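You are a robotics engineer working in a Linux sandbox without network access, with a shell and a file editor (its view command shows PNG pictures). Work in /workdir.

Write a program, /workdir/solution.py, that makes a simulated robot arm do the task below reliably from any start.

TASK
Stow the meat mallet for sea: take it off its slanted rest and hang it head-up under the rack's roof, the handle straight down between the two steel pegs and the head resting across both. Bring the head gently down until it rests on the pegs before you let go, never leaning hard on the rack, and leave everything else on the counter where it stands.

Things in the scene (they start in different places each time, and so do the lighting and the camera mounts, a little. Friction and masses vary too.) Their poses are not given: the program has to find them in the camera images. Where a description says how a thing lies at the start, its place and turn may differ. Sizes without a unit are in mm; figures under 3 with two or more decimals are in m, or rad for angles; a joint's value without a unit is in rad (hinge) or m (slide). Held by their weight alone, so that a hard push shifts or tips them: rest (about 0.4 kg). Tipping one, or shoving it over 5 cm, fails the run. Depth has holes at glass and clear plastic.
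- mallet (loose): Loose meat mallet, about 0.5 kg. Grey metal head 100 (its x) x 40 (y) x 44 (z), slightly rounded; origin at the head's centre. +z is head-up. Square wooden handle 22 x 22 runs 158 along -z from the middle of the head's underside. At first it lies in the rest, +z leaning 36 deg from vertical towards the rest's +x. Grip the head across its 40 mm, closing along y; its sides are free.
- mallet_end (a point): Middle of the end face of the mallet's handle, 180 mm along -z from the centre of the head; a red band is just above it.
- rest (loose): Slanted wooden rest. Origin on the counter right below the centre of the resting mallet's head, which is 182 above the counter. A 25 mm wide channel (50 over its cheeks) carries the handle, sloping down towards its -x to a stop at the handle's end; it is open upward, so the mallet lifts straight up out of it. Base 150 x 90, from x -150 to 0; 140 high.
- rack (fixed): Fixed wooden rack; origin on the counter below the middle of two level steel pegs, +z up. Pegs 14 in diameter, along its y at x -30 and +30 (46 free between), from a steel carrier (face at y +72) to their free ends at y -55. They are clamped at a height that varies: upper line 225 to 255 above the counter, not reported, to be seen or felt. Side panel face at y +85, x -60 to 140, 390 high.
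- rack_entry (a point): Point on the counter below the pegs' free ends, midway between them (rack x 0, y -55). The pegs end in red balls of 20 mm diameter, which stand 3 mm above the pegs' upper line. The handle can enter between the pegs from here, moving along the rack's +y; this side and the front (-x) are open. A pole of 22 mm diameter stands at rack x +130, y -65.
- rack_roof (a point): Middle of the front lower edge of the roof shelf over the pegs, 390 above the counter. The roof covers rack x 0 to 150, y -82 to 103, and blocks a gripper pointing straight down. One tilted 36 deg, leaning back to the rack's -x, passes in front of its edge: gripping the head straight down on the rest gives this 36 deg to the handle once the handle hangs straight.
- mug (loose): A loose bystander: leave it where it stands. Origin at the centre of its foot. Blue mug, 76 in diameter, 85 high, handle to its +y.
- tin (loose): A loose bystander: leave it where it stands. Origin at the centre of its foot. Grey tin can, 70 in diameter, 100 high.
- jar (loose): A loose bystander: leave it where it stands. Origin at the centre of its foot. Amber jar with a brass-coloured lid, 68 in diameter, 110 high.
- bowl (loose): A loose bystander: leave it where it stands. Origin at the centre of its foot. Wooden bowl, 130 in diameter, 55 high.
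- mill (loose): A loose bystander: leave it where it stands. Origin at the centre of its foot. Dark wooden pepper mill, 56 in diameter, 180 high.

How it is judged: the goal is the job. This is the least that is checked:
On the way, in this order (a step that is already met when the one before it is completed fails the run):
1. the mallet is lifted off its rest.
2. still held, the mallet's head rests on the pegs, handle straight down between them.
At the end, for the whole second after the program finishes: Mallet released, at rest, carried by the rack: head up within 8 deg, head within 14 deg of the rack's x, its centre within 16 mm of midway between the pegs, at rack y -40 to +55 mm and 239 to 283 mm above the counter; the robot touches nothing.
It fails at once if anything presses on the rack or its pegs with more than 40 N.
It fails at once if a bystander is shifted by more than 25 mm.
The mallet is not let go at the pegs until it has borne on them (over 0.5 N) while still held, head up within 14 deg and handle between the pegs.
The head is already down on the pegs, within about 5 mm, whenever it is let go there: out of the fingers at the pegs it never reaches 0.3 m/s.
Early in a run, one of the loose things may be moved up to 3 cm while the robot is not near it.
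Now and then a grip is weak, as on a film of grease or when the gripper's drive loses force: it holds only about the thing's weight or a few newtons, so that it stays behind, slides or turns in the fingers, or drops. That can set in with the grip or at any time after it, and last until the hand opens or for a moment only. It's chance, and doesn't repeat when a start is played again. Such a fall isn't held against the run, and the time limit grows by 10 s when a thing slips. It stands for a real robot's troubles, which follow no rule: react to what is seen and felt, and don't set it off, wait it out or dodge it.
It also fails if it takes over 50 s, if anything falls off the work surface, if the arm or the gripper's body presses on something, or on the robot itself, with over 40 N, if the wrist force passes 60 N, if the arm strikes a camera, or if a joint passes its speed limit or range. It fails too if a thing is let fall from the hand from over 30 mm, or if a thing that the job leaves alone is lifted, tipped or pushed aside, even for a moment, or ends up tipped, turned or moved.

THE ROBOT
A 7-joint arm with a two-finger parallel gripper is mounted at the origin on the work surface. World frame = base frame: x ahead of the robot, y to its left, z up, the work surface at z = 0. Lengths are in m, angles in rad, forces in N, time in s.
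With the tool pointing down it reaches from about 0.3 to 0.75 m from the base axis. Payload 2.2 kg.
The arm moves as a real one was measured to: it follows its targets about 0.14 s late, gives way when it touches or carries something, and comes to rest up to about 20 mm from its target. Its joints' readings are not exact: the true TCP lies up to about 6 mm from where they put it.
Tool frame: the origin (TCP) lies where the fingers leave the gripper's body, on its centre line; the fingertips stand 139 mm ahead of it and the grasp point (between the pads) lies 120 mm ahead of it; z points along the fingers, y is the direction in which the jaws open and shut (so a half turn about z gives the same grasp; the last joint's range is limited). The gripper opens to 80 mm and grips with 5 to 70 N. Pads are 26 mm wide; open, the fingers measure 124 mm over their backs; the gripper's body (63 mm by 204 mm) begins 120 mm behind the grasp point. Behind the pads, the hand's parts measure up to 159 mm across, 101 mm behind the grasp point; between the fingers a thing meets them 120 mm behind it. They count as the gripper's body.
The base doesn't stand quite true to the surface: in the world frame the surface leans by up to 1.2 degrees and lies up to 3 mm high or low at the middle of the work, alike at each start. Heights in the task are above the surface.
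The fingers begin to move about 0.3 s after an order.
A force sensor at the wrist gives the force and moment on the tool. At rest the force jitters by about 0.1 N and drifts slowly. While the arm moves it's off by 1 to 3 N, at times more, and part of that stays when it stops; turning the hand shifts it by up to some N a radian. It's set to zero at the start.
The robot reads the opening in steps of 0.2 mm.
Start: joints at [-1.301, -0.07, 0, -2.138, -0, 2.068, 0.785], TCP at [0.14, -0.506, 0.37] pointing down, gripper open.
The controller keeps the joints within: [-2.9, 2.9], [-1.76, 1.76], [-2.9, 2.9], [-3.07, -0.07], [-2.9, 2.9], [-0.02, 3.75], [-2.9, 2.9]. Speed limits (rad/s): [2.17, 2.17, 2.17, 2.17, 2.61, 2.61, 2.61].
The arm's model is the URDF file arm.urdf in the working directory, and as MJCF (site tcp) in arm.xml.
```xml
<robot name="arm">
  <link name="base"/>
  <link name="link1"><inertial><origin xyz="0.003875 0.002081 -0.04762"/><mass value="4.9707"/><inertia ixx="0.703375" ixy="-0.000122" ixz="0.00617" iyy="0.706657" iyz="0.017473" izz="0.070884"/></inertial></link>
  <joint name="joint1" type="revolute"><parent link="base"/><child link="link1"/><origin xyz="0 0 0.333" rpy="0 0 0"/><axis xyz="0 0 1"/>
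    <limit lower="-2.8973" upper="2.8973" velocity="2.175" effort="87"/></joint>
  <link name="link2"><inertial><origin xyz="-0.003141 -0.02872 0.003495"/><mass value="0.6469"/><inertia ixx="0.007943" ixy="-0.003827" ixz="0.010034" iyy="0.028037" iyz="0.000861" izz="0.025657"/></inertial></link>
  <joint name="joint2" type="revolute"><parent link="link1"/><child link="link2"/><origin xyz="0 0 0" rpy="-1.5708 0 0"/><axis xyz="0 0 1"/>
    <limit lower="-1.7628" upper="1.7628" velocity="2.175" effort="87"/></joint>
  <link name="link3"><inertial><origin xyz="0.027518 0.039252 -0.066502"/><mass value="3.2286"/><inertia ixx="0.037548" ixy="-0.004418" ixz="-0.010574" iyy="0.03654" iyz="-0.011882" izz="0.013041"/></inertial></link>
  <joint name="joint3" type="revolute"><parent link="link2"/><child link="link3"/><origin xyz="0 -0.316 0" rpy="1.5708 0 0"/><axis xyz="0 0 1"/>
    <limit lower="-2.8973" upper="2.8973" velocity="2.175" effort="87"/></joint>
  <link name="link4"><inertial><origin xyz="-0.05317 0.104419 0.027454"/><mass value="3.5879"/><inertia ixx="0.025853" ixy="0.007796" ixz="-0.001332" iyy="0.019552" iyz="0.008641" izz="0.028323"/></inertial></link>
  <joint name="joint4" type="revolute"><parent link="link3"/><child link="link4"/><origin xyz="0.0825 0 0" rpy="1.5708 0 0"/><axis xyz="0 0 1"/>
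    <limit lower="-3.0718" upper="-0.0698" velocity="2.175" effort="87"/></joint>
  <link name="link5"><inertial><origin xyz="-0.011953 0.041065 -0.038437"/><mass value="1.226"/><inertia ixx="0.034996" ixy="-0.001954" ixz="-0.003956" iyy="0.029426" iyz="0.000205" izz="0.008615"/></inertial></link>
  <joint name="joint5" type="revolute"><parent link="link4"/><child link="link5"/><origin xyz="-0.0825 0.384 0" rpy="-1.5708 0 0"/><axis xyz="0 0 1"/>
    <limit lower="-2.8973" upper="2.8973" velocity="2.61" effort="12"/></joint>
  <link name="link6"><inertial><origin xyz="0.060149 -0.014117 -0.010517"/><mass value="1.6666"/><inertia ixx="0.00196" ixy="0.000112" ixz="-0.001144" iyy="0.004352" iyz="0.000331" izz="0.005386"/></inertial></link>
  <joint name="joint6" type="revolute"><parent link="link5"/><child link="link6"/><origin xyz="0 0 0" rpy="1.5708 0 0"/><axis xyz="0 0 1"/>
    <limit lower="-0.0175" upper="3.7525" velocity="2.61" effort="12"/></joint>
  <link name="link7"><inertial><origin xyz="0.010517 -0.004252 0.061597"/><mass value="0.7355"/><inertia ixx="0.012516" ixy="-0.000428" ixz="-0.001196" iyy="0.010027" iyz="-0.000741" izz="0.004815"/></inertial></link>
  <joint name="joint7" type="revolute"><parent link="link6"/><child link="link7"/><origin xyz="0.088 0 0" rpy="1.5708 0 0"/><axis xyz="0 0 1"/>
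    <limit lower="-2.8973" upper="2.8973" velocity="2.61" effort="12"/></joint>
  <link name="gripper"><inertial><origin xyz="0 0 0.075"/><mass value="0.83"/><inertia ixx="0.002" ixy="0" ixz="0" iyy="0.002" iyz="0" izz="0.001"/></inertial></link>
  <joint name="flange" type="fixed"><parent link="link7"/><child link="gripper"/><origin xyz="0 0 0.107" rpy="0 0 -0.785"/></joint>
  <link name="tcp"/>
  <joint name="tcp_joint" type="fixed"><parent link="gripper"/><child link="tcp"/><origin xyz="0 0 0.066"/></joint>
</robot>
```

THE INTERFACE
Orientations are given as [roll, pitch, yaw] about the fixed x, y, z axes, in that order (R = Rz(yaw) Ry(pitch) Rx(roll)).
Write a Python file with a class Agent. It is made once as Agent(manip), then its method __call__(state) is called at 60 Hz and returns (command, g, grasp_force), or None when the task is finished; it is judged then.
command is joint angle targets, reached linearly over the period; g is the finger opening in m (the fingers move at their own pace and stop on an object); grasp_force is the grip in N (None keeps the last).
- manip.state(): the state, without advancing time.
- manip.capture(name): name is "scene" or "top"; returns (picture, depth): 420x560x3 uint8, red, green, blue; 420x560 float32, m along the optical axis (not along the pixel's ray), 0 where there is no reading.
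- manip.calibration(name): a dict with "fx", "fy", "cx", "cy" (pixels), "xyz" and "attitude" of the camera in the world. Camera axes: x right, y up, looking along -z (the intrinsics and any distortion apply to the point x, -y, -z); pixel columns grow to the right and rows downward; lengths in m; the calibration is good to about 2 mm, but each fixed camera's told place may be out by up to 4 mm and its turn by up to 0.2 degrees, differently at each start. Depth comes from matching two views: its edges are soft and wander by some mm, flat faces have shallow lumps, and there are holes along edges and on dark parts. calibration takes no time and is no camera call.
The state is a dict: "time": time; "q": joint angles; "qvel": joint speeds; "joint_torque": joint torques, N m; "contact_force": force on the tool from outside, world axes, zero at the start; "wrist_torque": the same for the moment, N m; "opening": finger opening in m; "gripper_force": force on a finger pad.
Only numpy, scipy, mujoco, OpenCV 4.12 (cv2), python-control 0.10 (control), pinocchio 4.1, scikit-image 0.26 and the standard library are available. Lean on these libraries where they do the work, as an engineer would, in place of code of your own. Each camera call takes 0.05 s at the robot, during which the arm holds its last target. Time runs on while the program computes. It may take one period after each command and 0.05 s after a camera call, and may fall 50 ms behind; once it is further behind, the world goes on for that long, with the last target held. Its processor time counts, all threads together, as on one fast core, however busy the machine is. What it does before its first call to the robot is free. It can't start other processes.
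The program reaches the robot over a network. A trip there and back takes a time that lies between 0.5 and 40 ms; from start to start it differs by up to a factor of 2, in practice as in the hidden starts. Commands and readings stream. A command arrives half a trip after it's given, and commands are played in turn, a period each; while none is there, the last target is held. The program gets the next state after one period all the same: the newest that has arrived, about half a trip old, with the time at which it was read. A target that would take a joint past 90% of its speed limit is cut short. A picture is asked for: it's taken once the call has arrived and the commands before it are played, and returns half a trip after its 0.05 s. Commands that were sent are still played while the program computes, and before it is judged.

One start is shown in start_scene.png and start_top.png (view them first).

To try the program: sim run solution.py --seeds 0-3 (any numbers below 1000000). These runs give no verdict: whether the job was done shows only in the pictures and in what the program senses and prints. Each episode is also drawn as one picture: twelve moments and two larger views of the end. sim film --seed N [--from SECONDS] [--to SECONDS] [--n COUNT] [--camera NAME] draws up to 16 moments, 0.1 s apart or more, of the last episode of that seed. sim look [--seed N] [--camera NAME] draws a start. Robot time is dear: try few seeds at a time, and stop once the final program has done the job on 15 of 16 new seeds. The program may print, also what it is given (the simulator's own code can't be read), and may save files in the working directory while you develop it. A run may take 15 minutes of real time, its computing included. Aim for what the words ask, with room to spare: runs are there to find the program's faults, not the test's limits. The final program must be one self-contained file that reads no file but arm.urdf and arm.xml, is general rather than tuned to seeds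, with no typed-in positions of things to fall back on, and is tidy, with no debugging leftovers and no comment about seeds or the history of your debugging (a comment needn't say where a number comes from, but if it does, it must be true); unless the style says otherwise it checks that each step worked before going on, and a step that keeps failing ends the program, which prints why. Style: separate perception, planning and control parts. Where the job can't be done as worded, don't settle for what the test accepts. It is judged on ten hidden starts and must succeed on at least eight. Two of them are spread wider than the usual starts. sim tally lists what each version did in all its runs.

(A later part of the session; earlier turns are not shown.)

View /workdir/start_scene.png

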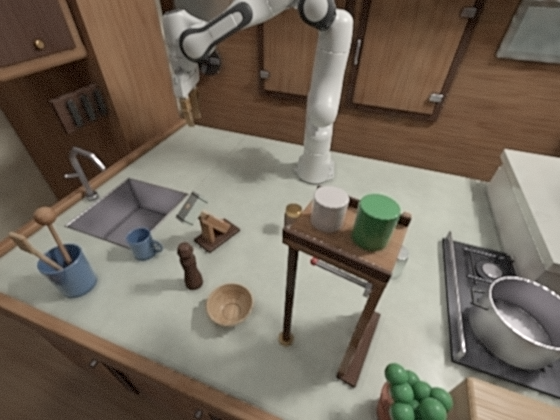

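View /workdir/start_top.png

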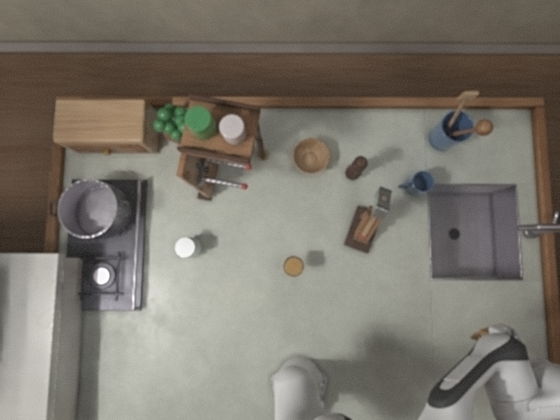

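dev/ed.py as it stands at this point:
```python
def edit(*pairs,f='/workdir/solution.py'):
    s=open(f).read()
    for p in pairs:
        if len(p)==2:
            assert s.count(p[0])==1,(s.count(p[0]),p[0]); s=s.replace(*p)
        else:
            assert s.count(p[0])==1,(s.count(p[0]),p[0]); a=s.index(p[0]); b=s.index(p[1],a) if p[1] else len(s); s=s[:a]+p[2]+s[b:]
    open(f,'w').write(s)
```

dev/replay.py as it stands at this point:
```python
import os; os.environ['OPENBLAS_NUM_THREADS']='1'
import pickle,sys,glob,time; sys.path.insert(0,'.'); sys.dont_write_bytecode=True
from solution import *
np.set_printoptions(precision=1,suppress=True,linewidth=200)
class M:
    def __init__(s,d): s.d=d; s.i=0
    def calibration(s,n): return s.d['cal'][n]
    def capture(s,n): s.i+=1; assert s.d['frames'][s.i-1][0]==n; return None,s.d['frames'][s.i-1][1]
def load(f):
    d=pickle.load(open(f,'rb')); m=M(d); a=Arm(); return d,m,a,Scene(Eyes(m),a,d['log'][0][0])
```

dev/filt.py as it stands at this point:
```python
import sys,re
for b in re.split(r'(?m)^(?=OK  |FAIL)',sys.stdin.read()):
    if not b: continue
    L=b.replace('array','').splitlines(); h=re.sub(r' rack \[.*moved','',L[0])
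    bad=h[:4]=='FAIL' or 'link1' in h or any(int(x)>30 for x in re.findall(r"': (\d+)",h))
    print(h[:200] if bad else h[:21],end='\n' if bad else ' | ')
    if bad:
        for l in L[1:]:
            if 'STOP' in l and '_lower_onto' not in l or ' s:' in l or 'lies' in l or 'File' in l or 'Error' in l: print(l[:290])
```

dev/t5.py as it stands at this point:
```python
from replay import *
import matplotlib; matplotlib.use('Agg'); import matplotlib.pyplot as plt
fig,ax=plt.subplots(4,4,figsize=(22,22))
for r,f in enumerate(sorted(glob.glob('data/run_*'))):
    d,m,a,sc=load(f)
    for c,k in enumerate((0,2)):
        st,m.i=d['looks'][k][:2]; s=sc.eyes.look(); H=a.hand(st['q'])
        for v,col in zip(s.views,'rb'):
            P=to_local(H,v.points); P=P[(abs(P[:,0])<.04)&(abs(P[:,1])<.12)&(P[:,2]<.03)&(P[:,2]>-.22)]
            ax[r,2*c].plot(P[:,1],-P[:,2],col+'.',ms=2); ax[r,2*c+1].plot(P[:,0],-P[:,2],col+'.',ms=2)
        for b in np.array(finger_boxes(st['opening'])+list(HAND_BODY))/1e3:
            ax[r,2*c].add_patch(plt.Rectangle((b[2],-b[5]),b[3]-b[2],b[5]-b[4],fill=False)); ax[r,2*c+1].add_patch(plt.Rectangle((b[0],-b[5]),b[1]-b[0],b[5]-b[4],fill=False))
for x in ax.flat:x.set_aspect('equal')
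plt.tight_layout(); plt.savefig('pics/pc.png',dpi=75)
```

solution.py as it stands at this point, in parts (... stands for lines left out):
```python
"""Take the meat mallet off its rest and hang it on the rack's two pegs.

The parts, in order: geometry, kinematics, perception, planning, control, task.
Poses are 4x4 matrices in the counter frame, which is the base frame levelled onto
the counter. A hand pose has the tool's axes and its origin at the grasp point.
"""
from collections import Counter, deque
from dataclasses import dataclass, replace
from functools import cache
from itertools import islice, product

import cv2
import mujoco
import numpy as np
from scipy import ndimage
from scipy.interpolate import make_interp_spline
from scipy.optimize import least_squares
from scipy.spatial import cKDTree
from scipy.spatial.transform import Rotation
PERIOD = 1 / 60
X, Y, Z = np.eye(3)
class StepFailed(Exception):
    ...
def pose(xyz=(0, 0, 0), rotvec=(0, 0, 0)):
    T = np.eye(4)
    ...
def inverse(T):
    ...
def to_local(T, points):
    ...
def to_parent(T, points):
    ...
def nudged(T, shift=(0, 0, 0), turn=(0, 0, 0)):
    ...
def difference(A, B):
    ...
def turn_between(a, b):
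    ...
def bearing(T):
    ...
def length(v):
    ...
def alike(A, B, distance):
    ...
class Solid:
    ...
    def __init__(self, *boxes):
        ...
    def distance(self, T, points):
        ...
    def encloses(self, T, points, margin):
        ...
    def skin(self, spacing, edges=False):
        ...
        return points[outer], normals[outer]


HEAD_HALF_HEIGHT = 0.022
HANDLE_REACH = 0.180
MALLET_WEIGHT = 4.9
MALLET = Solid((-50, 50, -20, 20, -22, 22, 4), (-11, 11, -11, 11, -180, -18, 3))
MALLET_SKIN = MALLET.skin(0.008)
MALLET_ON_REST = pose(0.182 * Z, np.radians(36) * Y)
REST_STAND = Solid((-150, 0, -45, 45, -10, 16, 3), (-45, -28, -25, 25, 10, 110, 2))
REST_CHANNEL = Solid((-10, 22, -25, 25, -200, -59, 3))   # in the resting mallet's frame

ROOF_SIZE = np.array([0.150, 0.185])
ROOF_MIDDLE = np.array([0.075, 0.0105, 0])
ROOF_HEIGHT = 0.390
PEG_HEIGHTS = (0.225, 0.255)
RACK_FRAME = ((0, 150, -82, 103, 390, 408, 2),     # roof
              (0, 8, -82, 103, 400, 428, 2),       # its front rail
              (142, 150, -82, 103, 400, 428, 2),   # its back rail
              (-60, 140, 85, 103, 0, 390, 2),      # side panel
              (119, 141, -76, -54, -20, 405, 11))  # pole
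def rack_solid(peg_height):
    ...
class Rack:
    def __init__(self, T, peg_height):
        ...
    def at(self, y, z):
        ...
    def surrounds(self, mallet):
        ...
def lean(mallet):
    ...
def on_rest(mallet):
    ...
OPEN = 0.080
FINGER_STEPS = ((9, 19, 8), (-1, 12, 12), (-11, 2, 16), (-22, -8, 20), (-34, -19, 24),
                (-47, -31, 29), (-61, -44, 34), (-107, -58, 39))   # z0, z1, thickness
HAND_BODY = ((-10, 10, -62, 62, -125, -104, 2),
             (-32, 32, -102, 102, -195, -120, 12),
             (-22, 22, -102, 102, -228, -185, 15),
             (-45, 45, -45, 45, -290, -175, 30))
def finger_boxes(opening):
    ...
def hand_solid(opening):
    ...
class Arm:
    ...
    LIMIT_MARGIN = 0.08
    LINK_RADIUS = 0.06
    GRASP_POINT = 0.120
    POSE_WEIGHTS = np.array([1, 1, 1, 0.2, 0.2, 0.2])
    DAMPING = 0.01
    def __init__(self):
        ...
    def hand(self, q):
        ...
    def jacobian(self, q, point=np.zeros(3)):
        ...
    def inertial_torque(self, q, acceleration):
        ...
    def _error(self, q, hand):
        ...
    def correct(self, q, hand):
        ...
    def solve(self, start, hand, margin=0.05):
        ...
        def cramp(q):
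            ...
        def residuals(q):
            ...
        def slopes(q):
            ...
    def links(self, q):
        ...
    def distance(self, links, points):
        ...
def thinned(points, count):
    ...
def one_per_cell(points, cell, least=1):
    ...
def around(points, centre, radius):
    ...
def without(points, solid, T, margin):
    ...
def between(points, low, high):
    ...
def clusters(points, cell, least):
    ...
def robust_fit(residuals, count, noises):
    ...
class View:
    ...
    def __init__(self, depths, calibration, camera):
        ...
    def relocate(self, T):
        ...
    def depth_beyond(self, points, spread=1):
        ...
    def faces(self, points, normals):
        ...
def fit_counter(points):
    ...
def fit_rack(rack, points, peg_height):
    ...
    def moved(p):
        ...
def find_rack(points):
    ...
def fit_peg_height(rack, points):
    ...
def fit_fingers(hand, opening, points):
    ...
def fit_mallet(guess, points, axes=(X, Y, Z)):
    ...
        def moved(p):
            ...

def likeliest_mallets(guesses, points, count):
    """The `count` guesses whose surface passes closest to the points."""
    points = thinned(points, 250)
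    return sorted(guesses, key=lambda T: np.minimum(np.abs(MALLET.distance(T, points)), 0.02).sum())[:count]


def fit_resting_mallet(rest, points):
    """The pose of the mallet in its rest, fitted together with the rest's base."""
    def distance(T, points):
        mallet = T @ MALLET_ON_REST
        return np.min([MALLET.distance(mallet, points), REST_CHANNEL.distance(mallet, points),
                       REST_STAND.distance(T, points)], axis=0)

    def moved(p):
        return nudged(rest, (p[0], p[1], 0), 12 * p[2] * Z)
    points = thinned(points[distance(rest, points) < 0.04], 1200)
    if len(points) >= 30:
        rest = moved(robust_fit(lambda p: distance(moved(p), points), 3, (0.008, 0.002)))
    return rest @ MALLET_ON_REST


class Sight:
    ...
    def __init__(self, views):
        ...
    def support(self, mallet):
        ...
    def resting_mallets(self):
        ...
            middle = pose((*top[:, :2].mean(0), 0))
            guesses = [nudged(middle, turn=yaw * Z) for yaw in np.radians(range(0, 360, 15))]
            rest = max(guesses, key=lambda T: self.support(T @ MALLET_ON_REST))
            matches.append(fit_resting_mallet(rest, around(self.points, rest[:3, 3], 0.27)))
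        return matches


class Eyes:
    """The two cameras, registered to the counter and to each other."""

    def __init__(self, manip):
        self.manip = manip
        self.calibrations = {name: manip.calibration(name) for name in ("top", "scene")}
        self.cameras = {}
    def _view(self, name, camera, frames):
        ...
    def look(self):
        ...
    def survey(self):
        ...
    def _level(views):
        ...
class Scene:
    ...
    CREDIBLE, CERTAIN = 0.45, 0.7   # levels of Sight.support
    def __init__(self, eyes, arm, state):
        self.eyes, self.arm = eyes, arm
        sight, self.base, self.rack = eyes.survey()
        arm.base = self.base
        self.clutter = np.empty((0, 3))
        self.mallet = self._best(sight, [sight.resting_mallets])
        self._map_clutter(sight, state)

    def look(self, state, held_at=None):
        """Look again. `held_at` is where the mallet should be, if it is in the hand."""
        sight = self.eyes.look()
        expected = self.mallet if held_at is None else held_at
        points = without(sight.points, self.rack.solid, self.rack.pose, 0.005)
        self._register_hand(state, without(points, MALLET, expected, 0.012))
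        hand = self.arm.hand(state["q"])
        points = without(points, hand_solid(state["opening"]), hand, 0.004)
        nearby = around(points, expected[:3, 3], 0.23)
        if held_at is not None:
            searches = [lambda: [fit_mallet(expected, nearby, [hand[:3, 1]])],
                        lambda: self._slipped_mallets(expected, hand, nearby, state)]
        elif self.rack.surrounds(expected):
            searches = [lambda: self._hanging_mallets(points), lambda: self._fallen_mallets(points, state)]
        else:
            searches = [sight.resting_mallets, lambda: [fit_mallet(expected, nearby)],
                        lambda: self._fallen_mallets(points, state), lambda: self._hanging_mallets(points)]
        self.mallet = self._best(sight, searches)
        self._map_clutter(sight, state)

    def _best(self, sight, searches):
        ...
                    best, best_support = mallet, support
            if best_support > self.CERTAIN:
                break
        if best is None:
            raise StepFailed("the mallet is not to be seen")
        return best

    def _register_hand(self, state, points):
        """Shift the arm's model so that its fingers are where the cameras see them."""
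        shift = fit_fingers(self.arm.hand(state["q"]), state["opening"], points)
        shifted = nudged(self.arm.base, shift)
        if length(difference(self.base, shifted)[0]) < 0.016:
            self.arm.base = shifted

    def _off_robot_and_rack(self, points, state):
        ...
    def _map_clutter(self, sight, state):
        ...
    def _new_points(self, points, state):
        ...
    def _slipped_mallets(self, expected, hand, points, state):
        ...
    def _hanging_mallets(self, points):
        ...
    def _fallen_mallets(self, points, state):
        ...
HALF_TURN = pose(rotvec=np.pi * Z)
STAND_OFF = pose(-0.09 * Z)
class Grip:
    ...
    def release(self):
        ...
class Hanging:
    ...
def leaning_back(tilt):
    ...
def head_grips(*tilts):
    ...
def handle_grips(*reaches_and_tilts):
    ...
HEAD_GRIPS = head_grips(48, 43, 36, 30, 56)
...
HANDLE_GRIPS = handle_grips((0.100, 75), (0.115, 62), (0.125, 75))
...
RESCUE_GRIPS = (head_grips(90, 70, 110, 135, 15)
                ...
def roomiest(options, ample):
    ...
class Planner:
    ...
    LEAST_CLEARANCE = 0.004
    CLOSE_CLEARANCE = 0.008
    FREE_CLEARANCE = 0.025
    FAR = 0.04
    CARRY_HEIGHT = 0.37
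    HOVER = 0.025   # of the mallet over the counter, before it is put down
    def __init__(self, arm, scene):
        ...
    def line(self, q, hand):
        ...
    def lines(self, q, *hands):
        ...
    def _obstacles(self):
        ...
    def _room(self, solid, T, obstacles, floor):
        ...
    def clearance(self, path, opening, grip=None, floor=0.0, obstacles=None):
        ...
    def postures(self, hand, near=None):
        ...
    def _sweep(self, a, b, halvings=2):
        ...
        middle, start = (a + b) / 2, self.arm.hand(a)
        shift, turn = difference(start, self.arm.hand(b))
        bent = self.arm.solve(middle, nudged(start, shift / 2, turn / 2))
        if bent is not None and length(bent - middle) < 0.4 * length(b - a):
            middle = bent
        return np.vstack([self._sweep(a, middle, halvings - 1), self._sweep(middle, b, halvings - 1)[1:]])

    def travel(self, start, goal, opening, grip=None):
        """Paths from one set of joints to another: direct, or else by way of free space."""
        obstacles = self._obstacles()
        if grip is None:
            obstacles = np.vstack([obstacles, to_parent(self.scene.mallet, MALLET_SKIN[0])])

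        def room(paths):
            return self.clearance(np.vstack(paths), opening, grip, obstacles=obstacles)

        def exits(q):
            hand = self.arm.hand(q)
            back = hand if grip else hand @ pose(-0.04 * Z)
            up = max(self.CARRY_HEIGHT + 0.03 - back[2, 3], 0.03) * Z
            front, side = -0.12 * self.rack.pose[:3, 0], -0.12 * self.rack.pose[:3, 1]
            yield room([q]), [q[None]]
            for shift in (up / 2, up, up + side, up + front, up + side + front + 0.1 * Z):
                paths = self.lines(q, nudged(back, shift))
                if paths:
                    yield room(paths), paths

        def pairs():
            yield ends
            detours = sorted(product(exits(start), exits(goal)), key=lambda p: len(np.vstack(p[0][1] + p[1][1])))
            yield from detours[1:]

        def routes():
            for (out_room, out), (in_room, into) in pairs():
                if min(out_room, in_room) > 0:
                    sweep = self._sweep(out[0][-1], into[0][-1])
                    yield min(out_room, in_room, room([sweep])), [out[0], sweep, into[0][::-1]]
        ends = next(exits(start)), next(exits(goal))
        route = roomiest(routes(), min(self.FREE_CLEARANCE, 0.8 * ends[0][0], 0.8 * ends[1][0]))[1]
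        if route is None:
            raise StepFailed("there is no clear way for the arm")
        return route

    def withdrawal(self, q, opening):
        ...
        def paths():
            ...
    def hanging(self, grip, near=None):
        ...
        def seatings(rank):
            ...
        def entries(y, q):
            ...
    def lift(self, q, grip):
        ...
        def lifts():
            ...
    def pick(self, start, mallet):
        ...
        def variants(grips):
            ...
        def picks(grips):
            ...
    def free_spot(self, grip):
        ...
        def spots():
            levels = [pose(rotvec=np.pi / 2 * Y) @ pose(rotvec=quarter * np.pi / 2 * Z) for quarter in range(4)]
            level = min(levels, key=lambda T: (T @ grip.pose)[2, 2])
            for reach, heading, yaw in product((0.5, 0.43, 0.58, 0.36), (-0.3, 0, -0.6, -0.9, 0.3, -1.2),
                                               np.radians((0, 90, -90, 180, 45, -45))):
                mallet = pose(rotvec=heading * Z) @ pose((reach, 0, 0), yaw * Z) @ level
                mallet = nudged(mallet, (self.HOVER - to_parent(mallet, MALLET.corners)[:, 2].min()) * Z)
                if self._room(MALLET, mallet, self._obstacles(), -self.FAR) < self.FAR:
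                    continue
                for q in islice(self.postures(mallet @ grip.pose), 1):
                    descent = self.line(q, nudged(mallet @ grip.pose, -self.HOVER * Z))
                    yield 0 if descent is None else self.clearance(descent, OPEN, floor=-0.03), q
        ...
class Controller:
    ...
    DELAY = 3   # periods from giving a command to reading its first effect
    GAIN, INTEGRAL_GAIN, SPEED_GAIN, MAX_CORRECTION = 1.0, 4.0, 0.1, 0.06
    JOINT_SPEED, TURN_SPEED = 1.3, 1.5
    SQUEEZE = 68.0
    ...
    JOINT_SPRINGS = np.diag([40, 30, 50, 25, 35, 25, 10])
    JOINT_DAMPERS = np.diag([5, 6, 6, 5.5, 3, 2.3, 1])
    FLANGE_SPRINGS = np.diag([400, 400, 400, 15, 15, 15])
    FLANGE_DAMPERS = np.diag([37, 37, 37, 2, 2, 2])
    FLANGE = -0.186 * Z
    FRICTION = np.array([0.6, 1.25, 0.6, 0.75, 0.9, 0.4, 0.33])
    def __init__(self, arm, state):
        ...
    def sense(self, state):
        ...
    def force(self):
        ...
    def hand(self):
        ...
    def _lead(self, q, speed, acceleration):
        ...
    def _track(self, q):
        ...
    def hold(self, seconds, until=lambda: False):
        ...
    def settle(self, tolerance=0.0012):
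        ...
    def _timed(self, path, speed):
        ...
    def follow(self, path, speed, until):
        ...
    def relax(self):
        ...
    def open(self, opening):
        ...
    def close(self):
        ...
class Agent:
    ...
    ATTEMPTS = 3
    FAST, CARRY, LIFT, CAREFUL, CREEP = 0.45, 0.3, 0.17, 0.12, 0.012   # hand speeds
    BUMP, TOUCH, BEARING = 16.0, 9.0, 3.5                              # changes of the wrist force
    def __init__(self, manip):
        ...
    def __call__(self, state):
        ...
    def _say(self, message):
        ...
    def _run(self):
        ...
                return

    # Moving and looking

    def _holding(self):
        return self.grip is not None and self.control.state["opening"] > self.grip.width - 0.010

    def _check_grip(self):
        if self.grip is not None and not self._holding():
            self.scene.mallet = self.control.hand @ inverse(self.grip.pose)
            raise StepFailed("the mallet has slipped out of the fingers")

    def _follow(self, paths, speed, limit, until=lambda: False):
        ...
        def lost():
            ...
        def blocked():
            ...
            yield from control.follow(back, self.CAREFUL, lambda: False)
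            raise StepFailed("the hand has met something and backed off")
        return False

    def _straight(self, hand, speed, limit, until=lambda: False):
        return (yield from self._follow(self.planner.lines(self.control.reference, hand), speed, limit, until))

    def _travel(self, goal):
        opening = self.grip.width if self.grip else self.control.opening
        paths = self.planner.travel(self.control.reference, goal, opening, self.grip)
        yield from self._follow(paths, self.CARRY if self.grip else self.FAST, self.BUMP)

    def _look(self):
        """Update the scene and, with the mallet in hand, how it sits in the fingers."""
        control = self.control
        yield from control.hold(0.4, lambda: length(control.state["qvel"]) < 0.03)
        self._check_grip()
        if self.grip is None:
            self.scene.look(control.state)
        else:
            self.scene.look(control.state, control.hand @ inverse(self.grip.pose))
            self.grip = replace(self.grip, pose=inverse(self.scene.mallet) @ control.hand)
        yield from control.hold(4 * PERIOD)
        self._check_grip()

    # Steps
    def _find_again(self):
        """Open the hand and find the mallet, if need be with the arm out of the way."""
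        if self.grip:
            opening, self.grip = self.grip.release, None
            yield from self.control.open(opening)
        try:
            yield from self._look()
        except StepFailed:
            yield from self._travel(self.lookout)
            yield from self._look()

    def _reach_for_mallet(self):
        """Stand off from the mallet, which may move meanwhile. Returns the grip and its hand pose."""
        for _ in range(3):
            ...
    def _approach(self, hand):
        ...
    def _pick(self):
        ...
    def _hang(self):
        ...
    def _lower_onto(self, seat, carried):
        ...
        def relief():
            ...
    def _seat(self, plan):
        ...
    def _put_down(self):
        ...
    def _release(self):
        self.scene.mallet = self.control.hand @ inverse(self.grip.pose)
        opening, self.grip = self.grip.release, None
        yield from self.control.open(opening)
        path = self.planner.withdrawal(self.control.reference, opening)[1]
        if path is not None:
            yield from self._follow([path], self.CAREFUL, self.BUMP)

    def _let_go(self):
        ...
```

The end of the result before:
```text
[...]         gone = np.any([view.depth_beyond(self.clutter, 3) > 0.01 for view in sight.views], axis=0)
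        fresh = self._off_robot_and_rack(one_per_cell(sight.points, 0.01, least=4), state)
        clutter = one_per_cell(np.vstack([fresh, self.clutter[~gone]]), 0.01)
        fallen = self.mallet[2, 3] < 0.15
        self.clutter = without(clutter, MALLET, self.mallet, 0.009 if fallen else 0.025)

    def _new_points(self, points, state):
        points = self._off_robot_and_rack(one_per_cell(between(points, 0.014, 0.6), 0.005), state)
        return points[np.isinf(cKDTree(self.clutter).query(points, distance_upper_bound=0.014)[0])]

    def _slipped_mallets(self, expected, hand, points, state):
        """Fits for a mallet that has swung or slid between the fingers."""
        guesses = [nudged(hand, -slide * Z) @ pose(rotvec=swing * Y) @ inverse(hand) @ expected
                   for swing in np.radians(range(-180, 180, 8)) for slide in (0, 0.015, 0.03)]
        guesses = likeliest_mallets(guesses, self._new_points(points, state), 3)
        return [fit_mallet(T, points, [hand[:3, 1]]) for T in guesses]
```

```bash
cd /workdir/dev; python - <<'E'
from ed import edit
edit(
('def fit_resting_mallet','class Eyes','''def fit_resting_mallet(guess, points):
    """The pose of the mallet in its rest, near a guess, fitted together with the rest."""
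    def distance(T, points):
        mallet = T @ MALLET_ON_REST
        return np.min([MALLET.distance(mallet, points), REST_CHANNEL.distance(mallet, points),
                       REST_STAND.distance(T, points)], axis=0)

    def moved(p):
        return nudged(rest, (p[0], p[1], 0), 12 * p[2] * Z)
    rest = pose((*guess[:2, 3], 0), np.arctan2(guess[1, 2], guess[0, 2]) * Z)
    points = around(points, rest[:3, 3], 0.27)
    points = thinned(points[distance(rest, points) < 0.04], 1200)
    fit = robust_fit(lambda p: np.r_[distance(moved(p), points), 0.5 * p], 3, (0.008, 0.002))
    return moved(fit) @ MALLET_ON_REST


class Sight:
    """What both cameras show at one moment."""

    def __init__(self, views):
        self.views = views
        points = np.vstack([view.points for view in views])
        points = points[(np.hypot(points[:, 0], points[:, 1]) < 1.0) & (points[:, 0] > -0.1)]
        self.points = between(points, 0.009, 0.65)
        self.pits = between(points, -np.inf, -0.02)

    def _evidence(self, mallet):
        """For each point of the mallet's skin, how many cameras find it and how many could."""
        points, normals = to_parent(mallet, MALLET_SKIN), MALLET_NORMALS @ mallet[:3, :3].T
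        beyond = np.array([np.where(view.faces(points, normals), view.depth_beyond(points), np.nan)
                           for view in self.views])
        return (np.abs(beyond) < 0.008).sum(0), (beyond > -0.008).sum(0)

    def support(self, mallet):
        """From 0 to 1: how well the depth pictures bear out a mallet at this pose."""
        found, exposed = self._evidence(mallet)
        on_head = found[ON_HEAD].sum() / (exposed[ON_HEAD].sum() + 8)
        on_handle = (found[~ON_HEAD].sum() + 10) / (exposed[~ON_HEAD].sum() + 11)
        return on_head * np.sqrt(on_handle)

    def hides(self, mallet):
        """Whether too little of a mallet at this pose would show to tell if it is there."""
        found, exposed = self._evidence(mallet)
        return exposed[ON_HEAD].sum() < 25 and (exposed - found).sum() < 25

    def resting_mallets(self):
        """Fits for a mallet lying in its rest, wherever something is about as high as its head."""
        guesses = []
        for top in clusters(between(self.points, 0.195, 0.235), 0.008, 30):
            guesses += [pose((*np.median(top[:, :2], axis=0), 0), yaw * Z) @ pose(0.012 * X) @ MALLET_ON_REST
                        for yaw in np.radians(range(0, 360, 15))]
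        return [fit_resting_mallet(T, self.points) for T in sorted(guesses, key=self.support)[-3:]]


'''),
("MALLET_SKIN = MALLET.skin(0.008)\n","MALLET_SKIN, MALLET_NORMALS = MALLET.skin(0.008)\nON_HEAD = MALLET_SKIN[:, 2] > -HEAD_HALF_HEIGHT - 0.001\n"),
("MALLET_SKIN[0])])","MALLET_SKIN)])"),
('        self.mallet = self._best(sight, [sight.resting_mallets])','    def _register_hand','''        self.pits = sight.pits[:, :2]
        self.mallet = self._best(sight, sight.resting_mallets)
        if self.mallet is None:
            raise StepFailed("the mallet is not to be seen on its rest")
        self._map_clutter(sight, state)

    def look(self, state, held_at=None):
        """Look again. `held_at` is where the mallet should be, if it is in the hand."""
        sight = self.eyes.look()
        expected = self.mallet if held_at is None else held_at
        points = without(sight.points, self.rack.solid, self.rack.pose, 0.005)
        self._register_hand(state, without(points, MALLET, expected, 0.012))
        hand = self.arm.hand(state["q"])
        points = without(points, hand_solid(state["opening"]), hand, 0.004)
        nearby = around(points, expected[:3, 3], 0.23)

        def as_expected():
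            if held_at is not None:
                return [fit_mallet(expected, nearby, [hand[:3, 1]])]
            return [fit_resting_mallet(expected, points) if on_rest(expected) else fit_mallet(expected, nearby)]
        if held_at is not None:
            found = self._best(sight, as_expected, lambda: self._slipped_mallets(expected, hand, nearby, state))
        else:
            found = self._best(sight, as_expected, sight.resting_mallets, lambda: self._hanging_mallets(points),
                               lambda: self._fallen_mallets(points, state))
        if found is None and not sight.hides(expected):
            raise StepFailed("the mallet is not to be seen")
        self.mallet = expected if found is None else found
        self._map_clutter(sight, state)
        return found is not None

    def _best(self, sight, *searches):
        """Run the searches in turn until one finds the mallet for certain; the best find, or None."""
        best, best_support = None, self.CREDIBLE
        for search in searches:
            for mallet in search():
                support = sight.support(mallet)
                if support > best_support:
                    best, best_support = mallet, support
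            if best_support > self.CERTAIN:
                break
            if best is not None:
                best_support += 0.05
        return best

'''),
('''        """Look again. `held_at` is where the mallet should be, if it is in the hand."""
''','''        """Look again; returns False if the mallet's place is hidden.

        `held_at` is where the mallet should be, if it is in the hand.
        """
'''),
('''        """Run the searches in turn until one finds the mallet for certain; the best find, or None."""
''','''        """The best find of the searches, or None. A later search has to do clearly better."""
'''),
('''        if self.grip is None:
            self.scene.look(control.state)
        else:
            self.scene.look(control.state, control.hand @ inverse(self.grip.pose))
''','''        seen = self.scene.look(control.state, self._held_mallet() if self.grip else None)
        if self.grip:
'''),
('''        yield from control.hold(4 * PERIOD)
        self._check_grip()
''','''        yield from control.hold(4 * PERIOD)
        self._check_grip()
        return seen
'''),
('''how it sits in the fingers."""''','''the grip. Returns whether the mallet was seen."""'''),
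('''    def _check_grip(self):''','''    def _held_mallet(self):
        return self.control.hand @ inverse(self.grip.pose)

    def _check_grip(self):'''),
('''            self.scene.mallet = self.control.hand @ inverse(self.grip.pose)
            raise''','''            self.scene.mallet = self._held_mallet()
            raise'''),
("        self.scene.mallet = self.control.hand @ inverse(self.grip.pose)\n","        self.scene.mallet = self._held_mallet()\n"),
('''        try:
            yield from self._look()
        except StepFailed:
            yield from self._travel(self.lookout)
            yield from self._look()
''','''        with suppress(StepFailed):
            if (yield from self._look()):
                return
        yield from self._travel(self.lookout, mind_mallet=False)
        yield from self._look()
'''),
("    def _travel(self, goal):","    def _travel(self, goal, mind_mallet=True):"),
("goal, opening, self.grip)\n","goal, opening, self.grip, mind_mallet)\n"),
("def travel(self, start, goal, opening, grip=None):","def travel(self, start, goal, opening, grip, mind_mallet):"),
("        if grip is None:\n            obstacles","        if mind_mallet and grip is None:\n            obstacles"),
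("from dataclasses","from contextlib import suppress\nfrom dataclasses"),
('''                if self._room(MALLET, mallet, self._obstacles(), -self.FAR) < self.FAR:
''','''                middle = to_parent(mallet, -0.05 * Z)[:2]
                if (len(around(self.scene.pits, middle, 0.15))
                        or self._room(MALLET, mallet, self._obstacles(), -self.FAR) < self.FAR):
'''),
)
E
cat > t6.py <<'E'
from replay import *
import solution as S
for f in sorted(glob.glob('data/run_*')):
    t=time.process_time(); d,m,a,sc=load(f); t=time.process_time()-t
    m.i=0; s=sc.eyes.survey()[0]; dev=[np.sort(cv2.minAreaRect(c[:,:2].astype('f4'))[1])-ROOF_SIZE for c in clusters(between(s.points,.4,.43),.008,300)]
    sup=sorted(s.support(x) for x in s.resting_mallets())
    p=Planner(a,sc); t1=time.process_time(); g,q=p.pick(d['log'][0][0]['q'],sc.mallet); t1=time.process_time()-t1; room,h=p.hanging(g,q)
    o=[]
    for st,m.i,gr,sc.mallet,_,a.base in d['looks']:
        i=m.i; sc.look(st,a.hand(st['q'])@inverse(gr[0]) if gr else None); m.i=i; s=sc.eyes.look(); o.append('%.2f/%d'%(s.support(sc.mallet),s._evidence(sc.mallet)[1][ON_HEAD].sum()))
    print(f[9:15],'%.2f %.2f'%(t,t1),min(dev,key=lambda x:abs(x).max())*1e3,'%.2f %.2f'%(sup[0],sup[-1]),'tilt %.0f room %.1f'%(np.degrees(np.arccos(-g.pose[2,2])),room*1e3),(to_local(sc.rack.pose,h.inside[:3,3])[1:]-[0,sc.rack.seat_height])*1e3,*o)
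E
cd ..; python dev/t6.py;  HOOK=dev/hook.py python dev/mock.py 'range(40,120)' 1.6 none > data/out0.txt; python dev/filt.py < data/out0.txt | sed 's/OK   seed [0-9]* T [0-9.]* c*p* *| //g'; grep -c ^OK data/out0.txt; grep  ' s:' data/out0.txt
```

```text
383422 0.45 0.06 [2.7 1.4] 0.88 0.89 tilt 48 room 8.8 [-18.  20.] 0.84/119 0.80/72 0.80/174 0.82/119 0.74/129 0.90/108 0.83/52 0.84/51
392966 0.44 0.07 [ 3.8 -3.1] 0.87 0.87 tilt 48 room 8.8 [-18.  20.] 0.85/109 0.74/65 0.91/108 0.81/55 0.83/54
393766 0.48 0.08 [ 4.9 -3.2] 0.83 0.84 tilt 48 room 9.0 [-18.  20.] 0.82/135 0.74/90 0.84/107 0.83/47 0.83/46
396051 0.42 0.09 [ 7.4 -0.5] 0.87 0.88 tilt 48 room 8.6 [-18.  20.] 0.85/77 0.83/68 0.79/95 0.75/94 0.63/54 0.89/108 0.87/58 0.85/58
396541 0.48 0.07 [8.2 2.4] 0.79 0.81 tilt 48 room 8.4 [-18.  20.] 0.83/88 0.80/72 0.88/108 0.86/63 0.82/59
400382 0.45 1.24 [ 0.2 -0.8] 0.83 0.84 tilt 30 room 8.0 [-25.  40.] 0.80/97 0.67/66 0.84/107 0.86/63 0.82/65
408951 0.46 0.08 [1.7 0.2] 0.84 0.84 tilt 48 room 9.0 [-18.  20.] 0.81/130 0.78/95 0.84/108 0.83/47 0.84/49
410327 0.42 0.08 [ 3.  -1.3] 0.87 0.88 tilt 48 room 8.8 [-18.  20.] 0.84/123 0.74/86 0.82/107 0.83/50 0.81/52
413999 0.42 0.08 [ 2.1 -4.1] 0.83 0.83 tilt 48 room 8.5 [-18.  20.] 0.81/126 0.79/78 0.88/107 0.83/52 0.77/51
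422769 0.42 0.09 [ 3.4 -0.9] 0.82 0.84 tilt 48 room 9.0 [-18.  20.] 0.81/136 0.71/95 0.83/107 0.80/45 0.79/44
80
```

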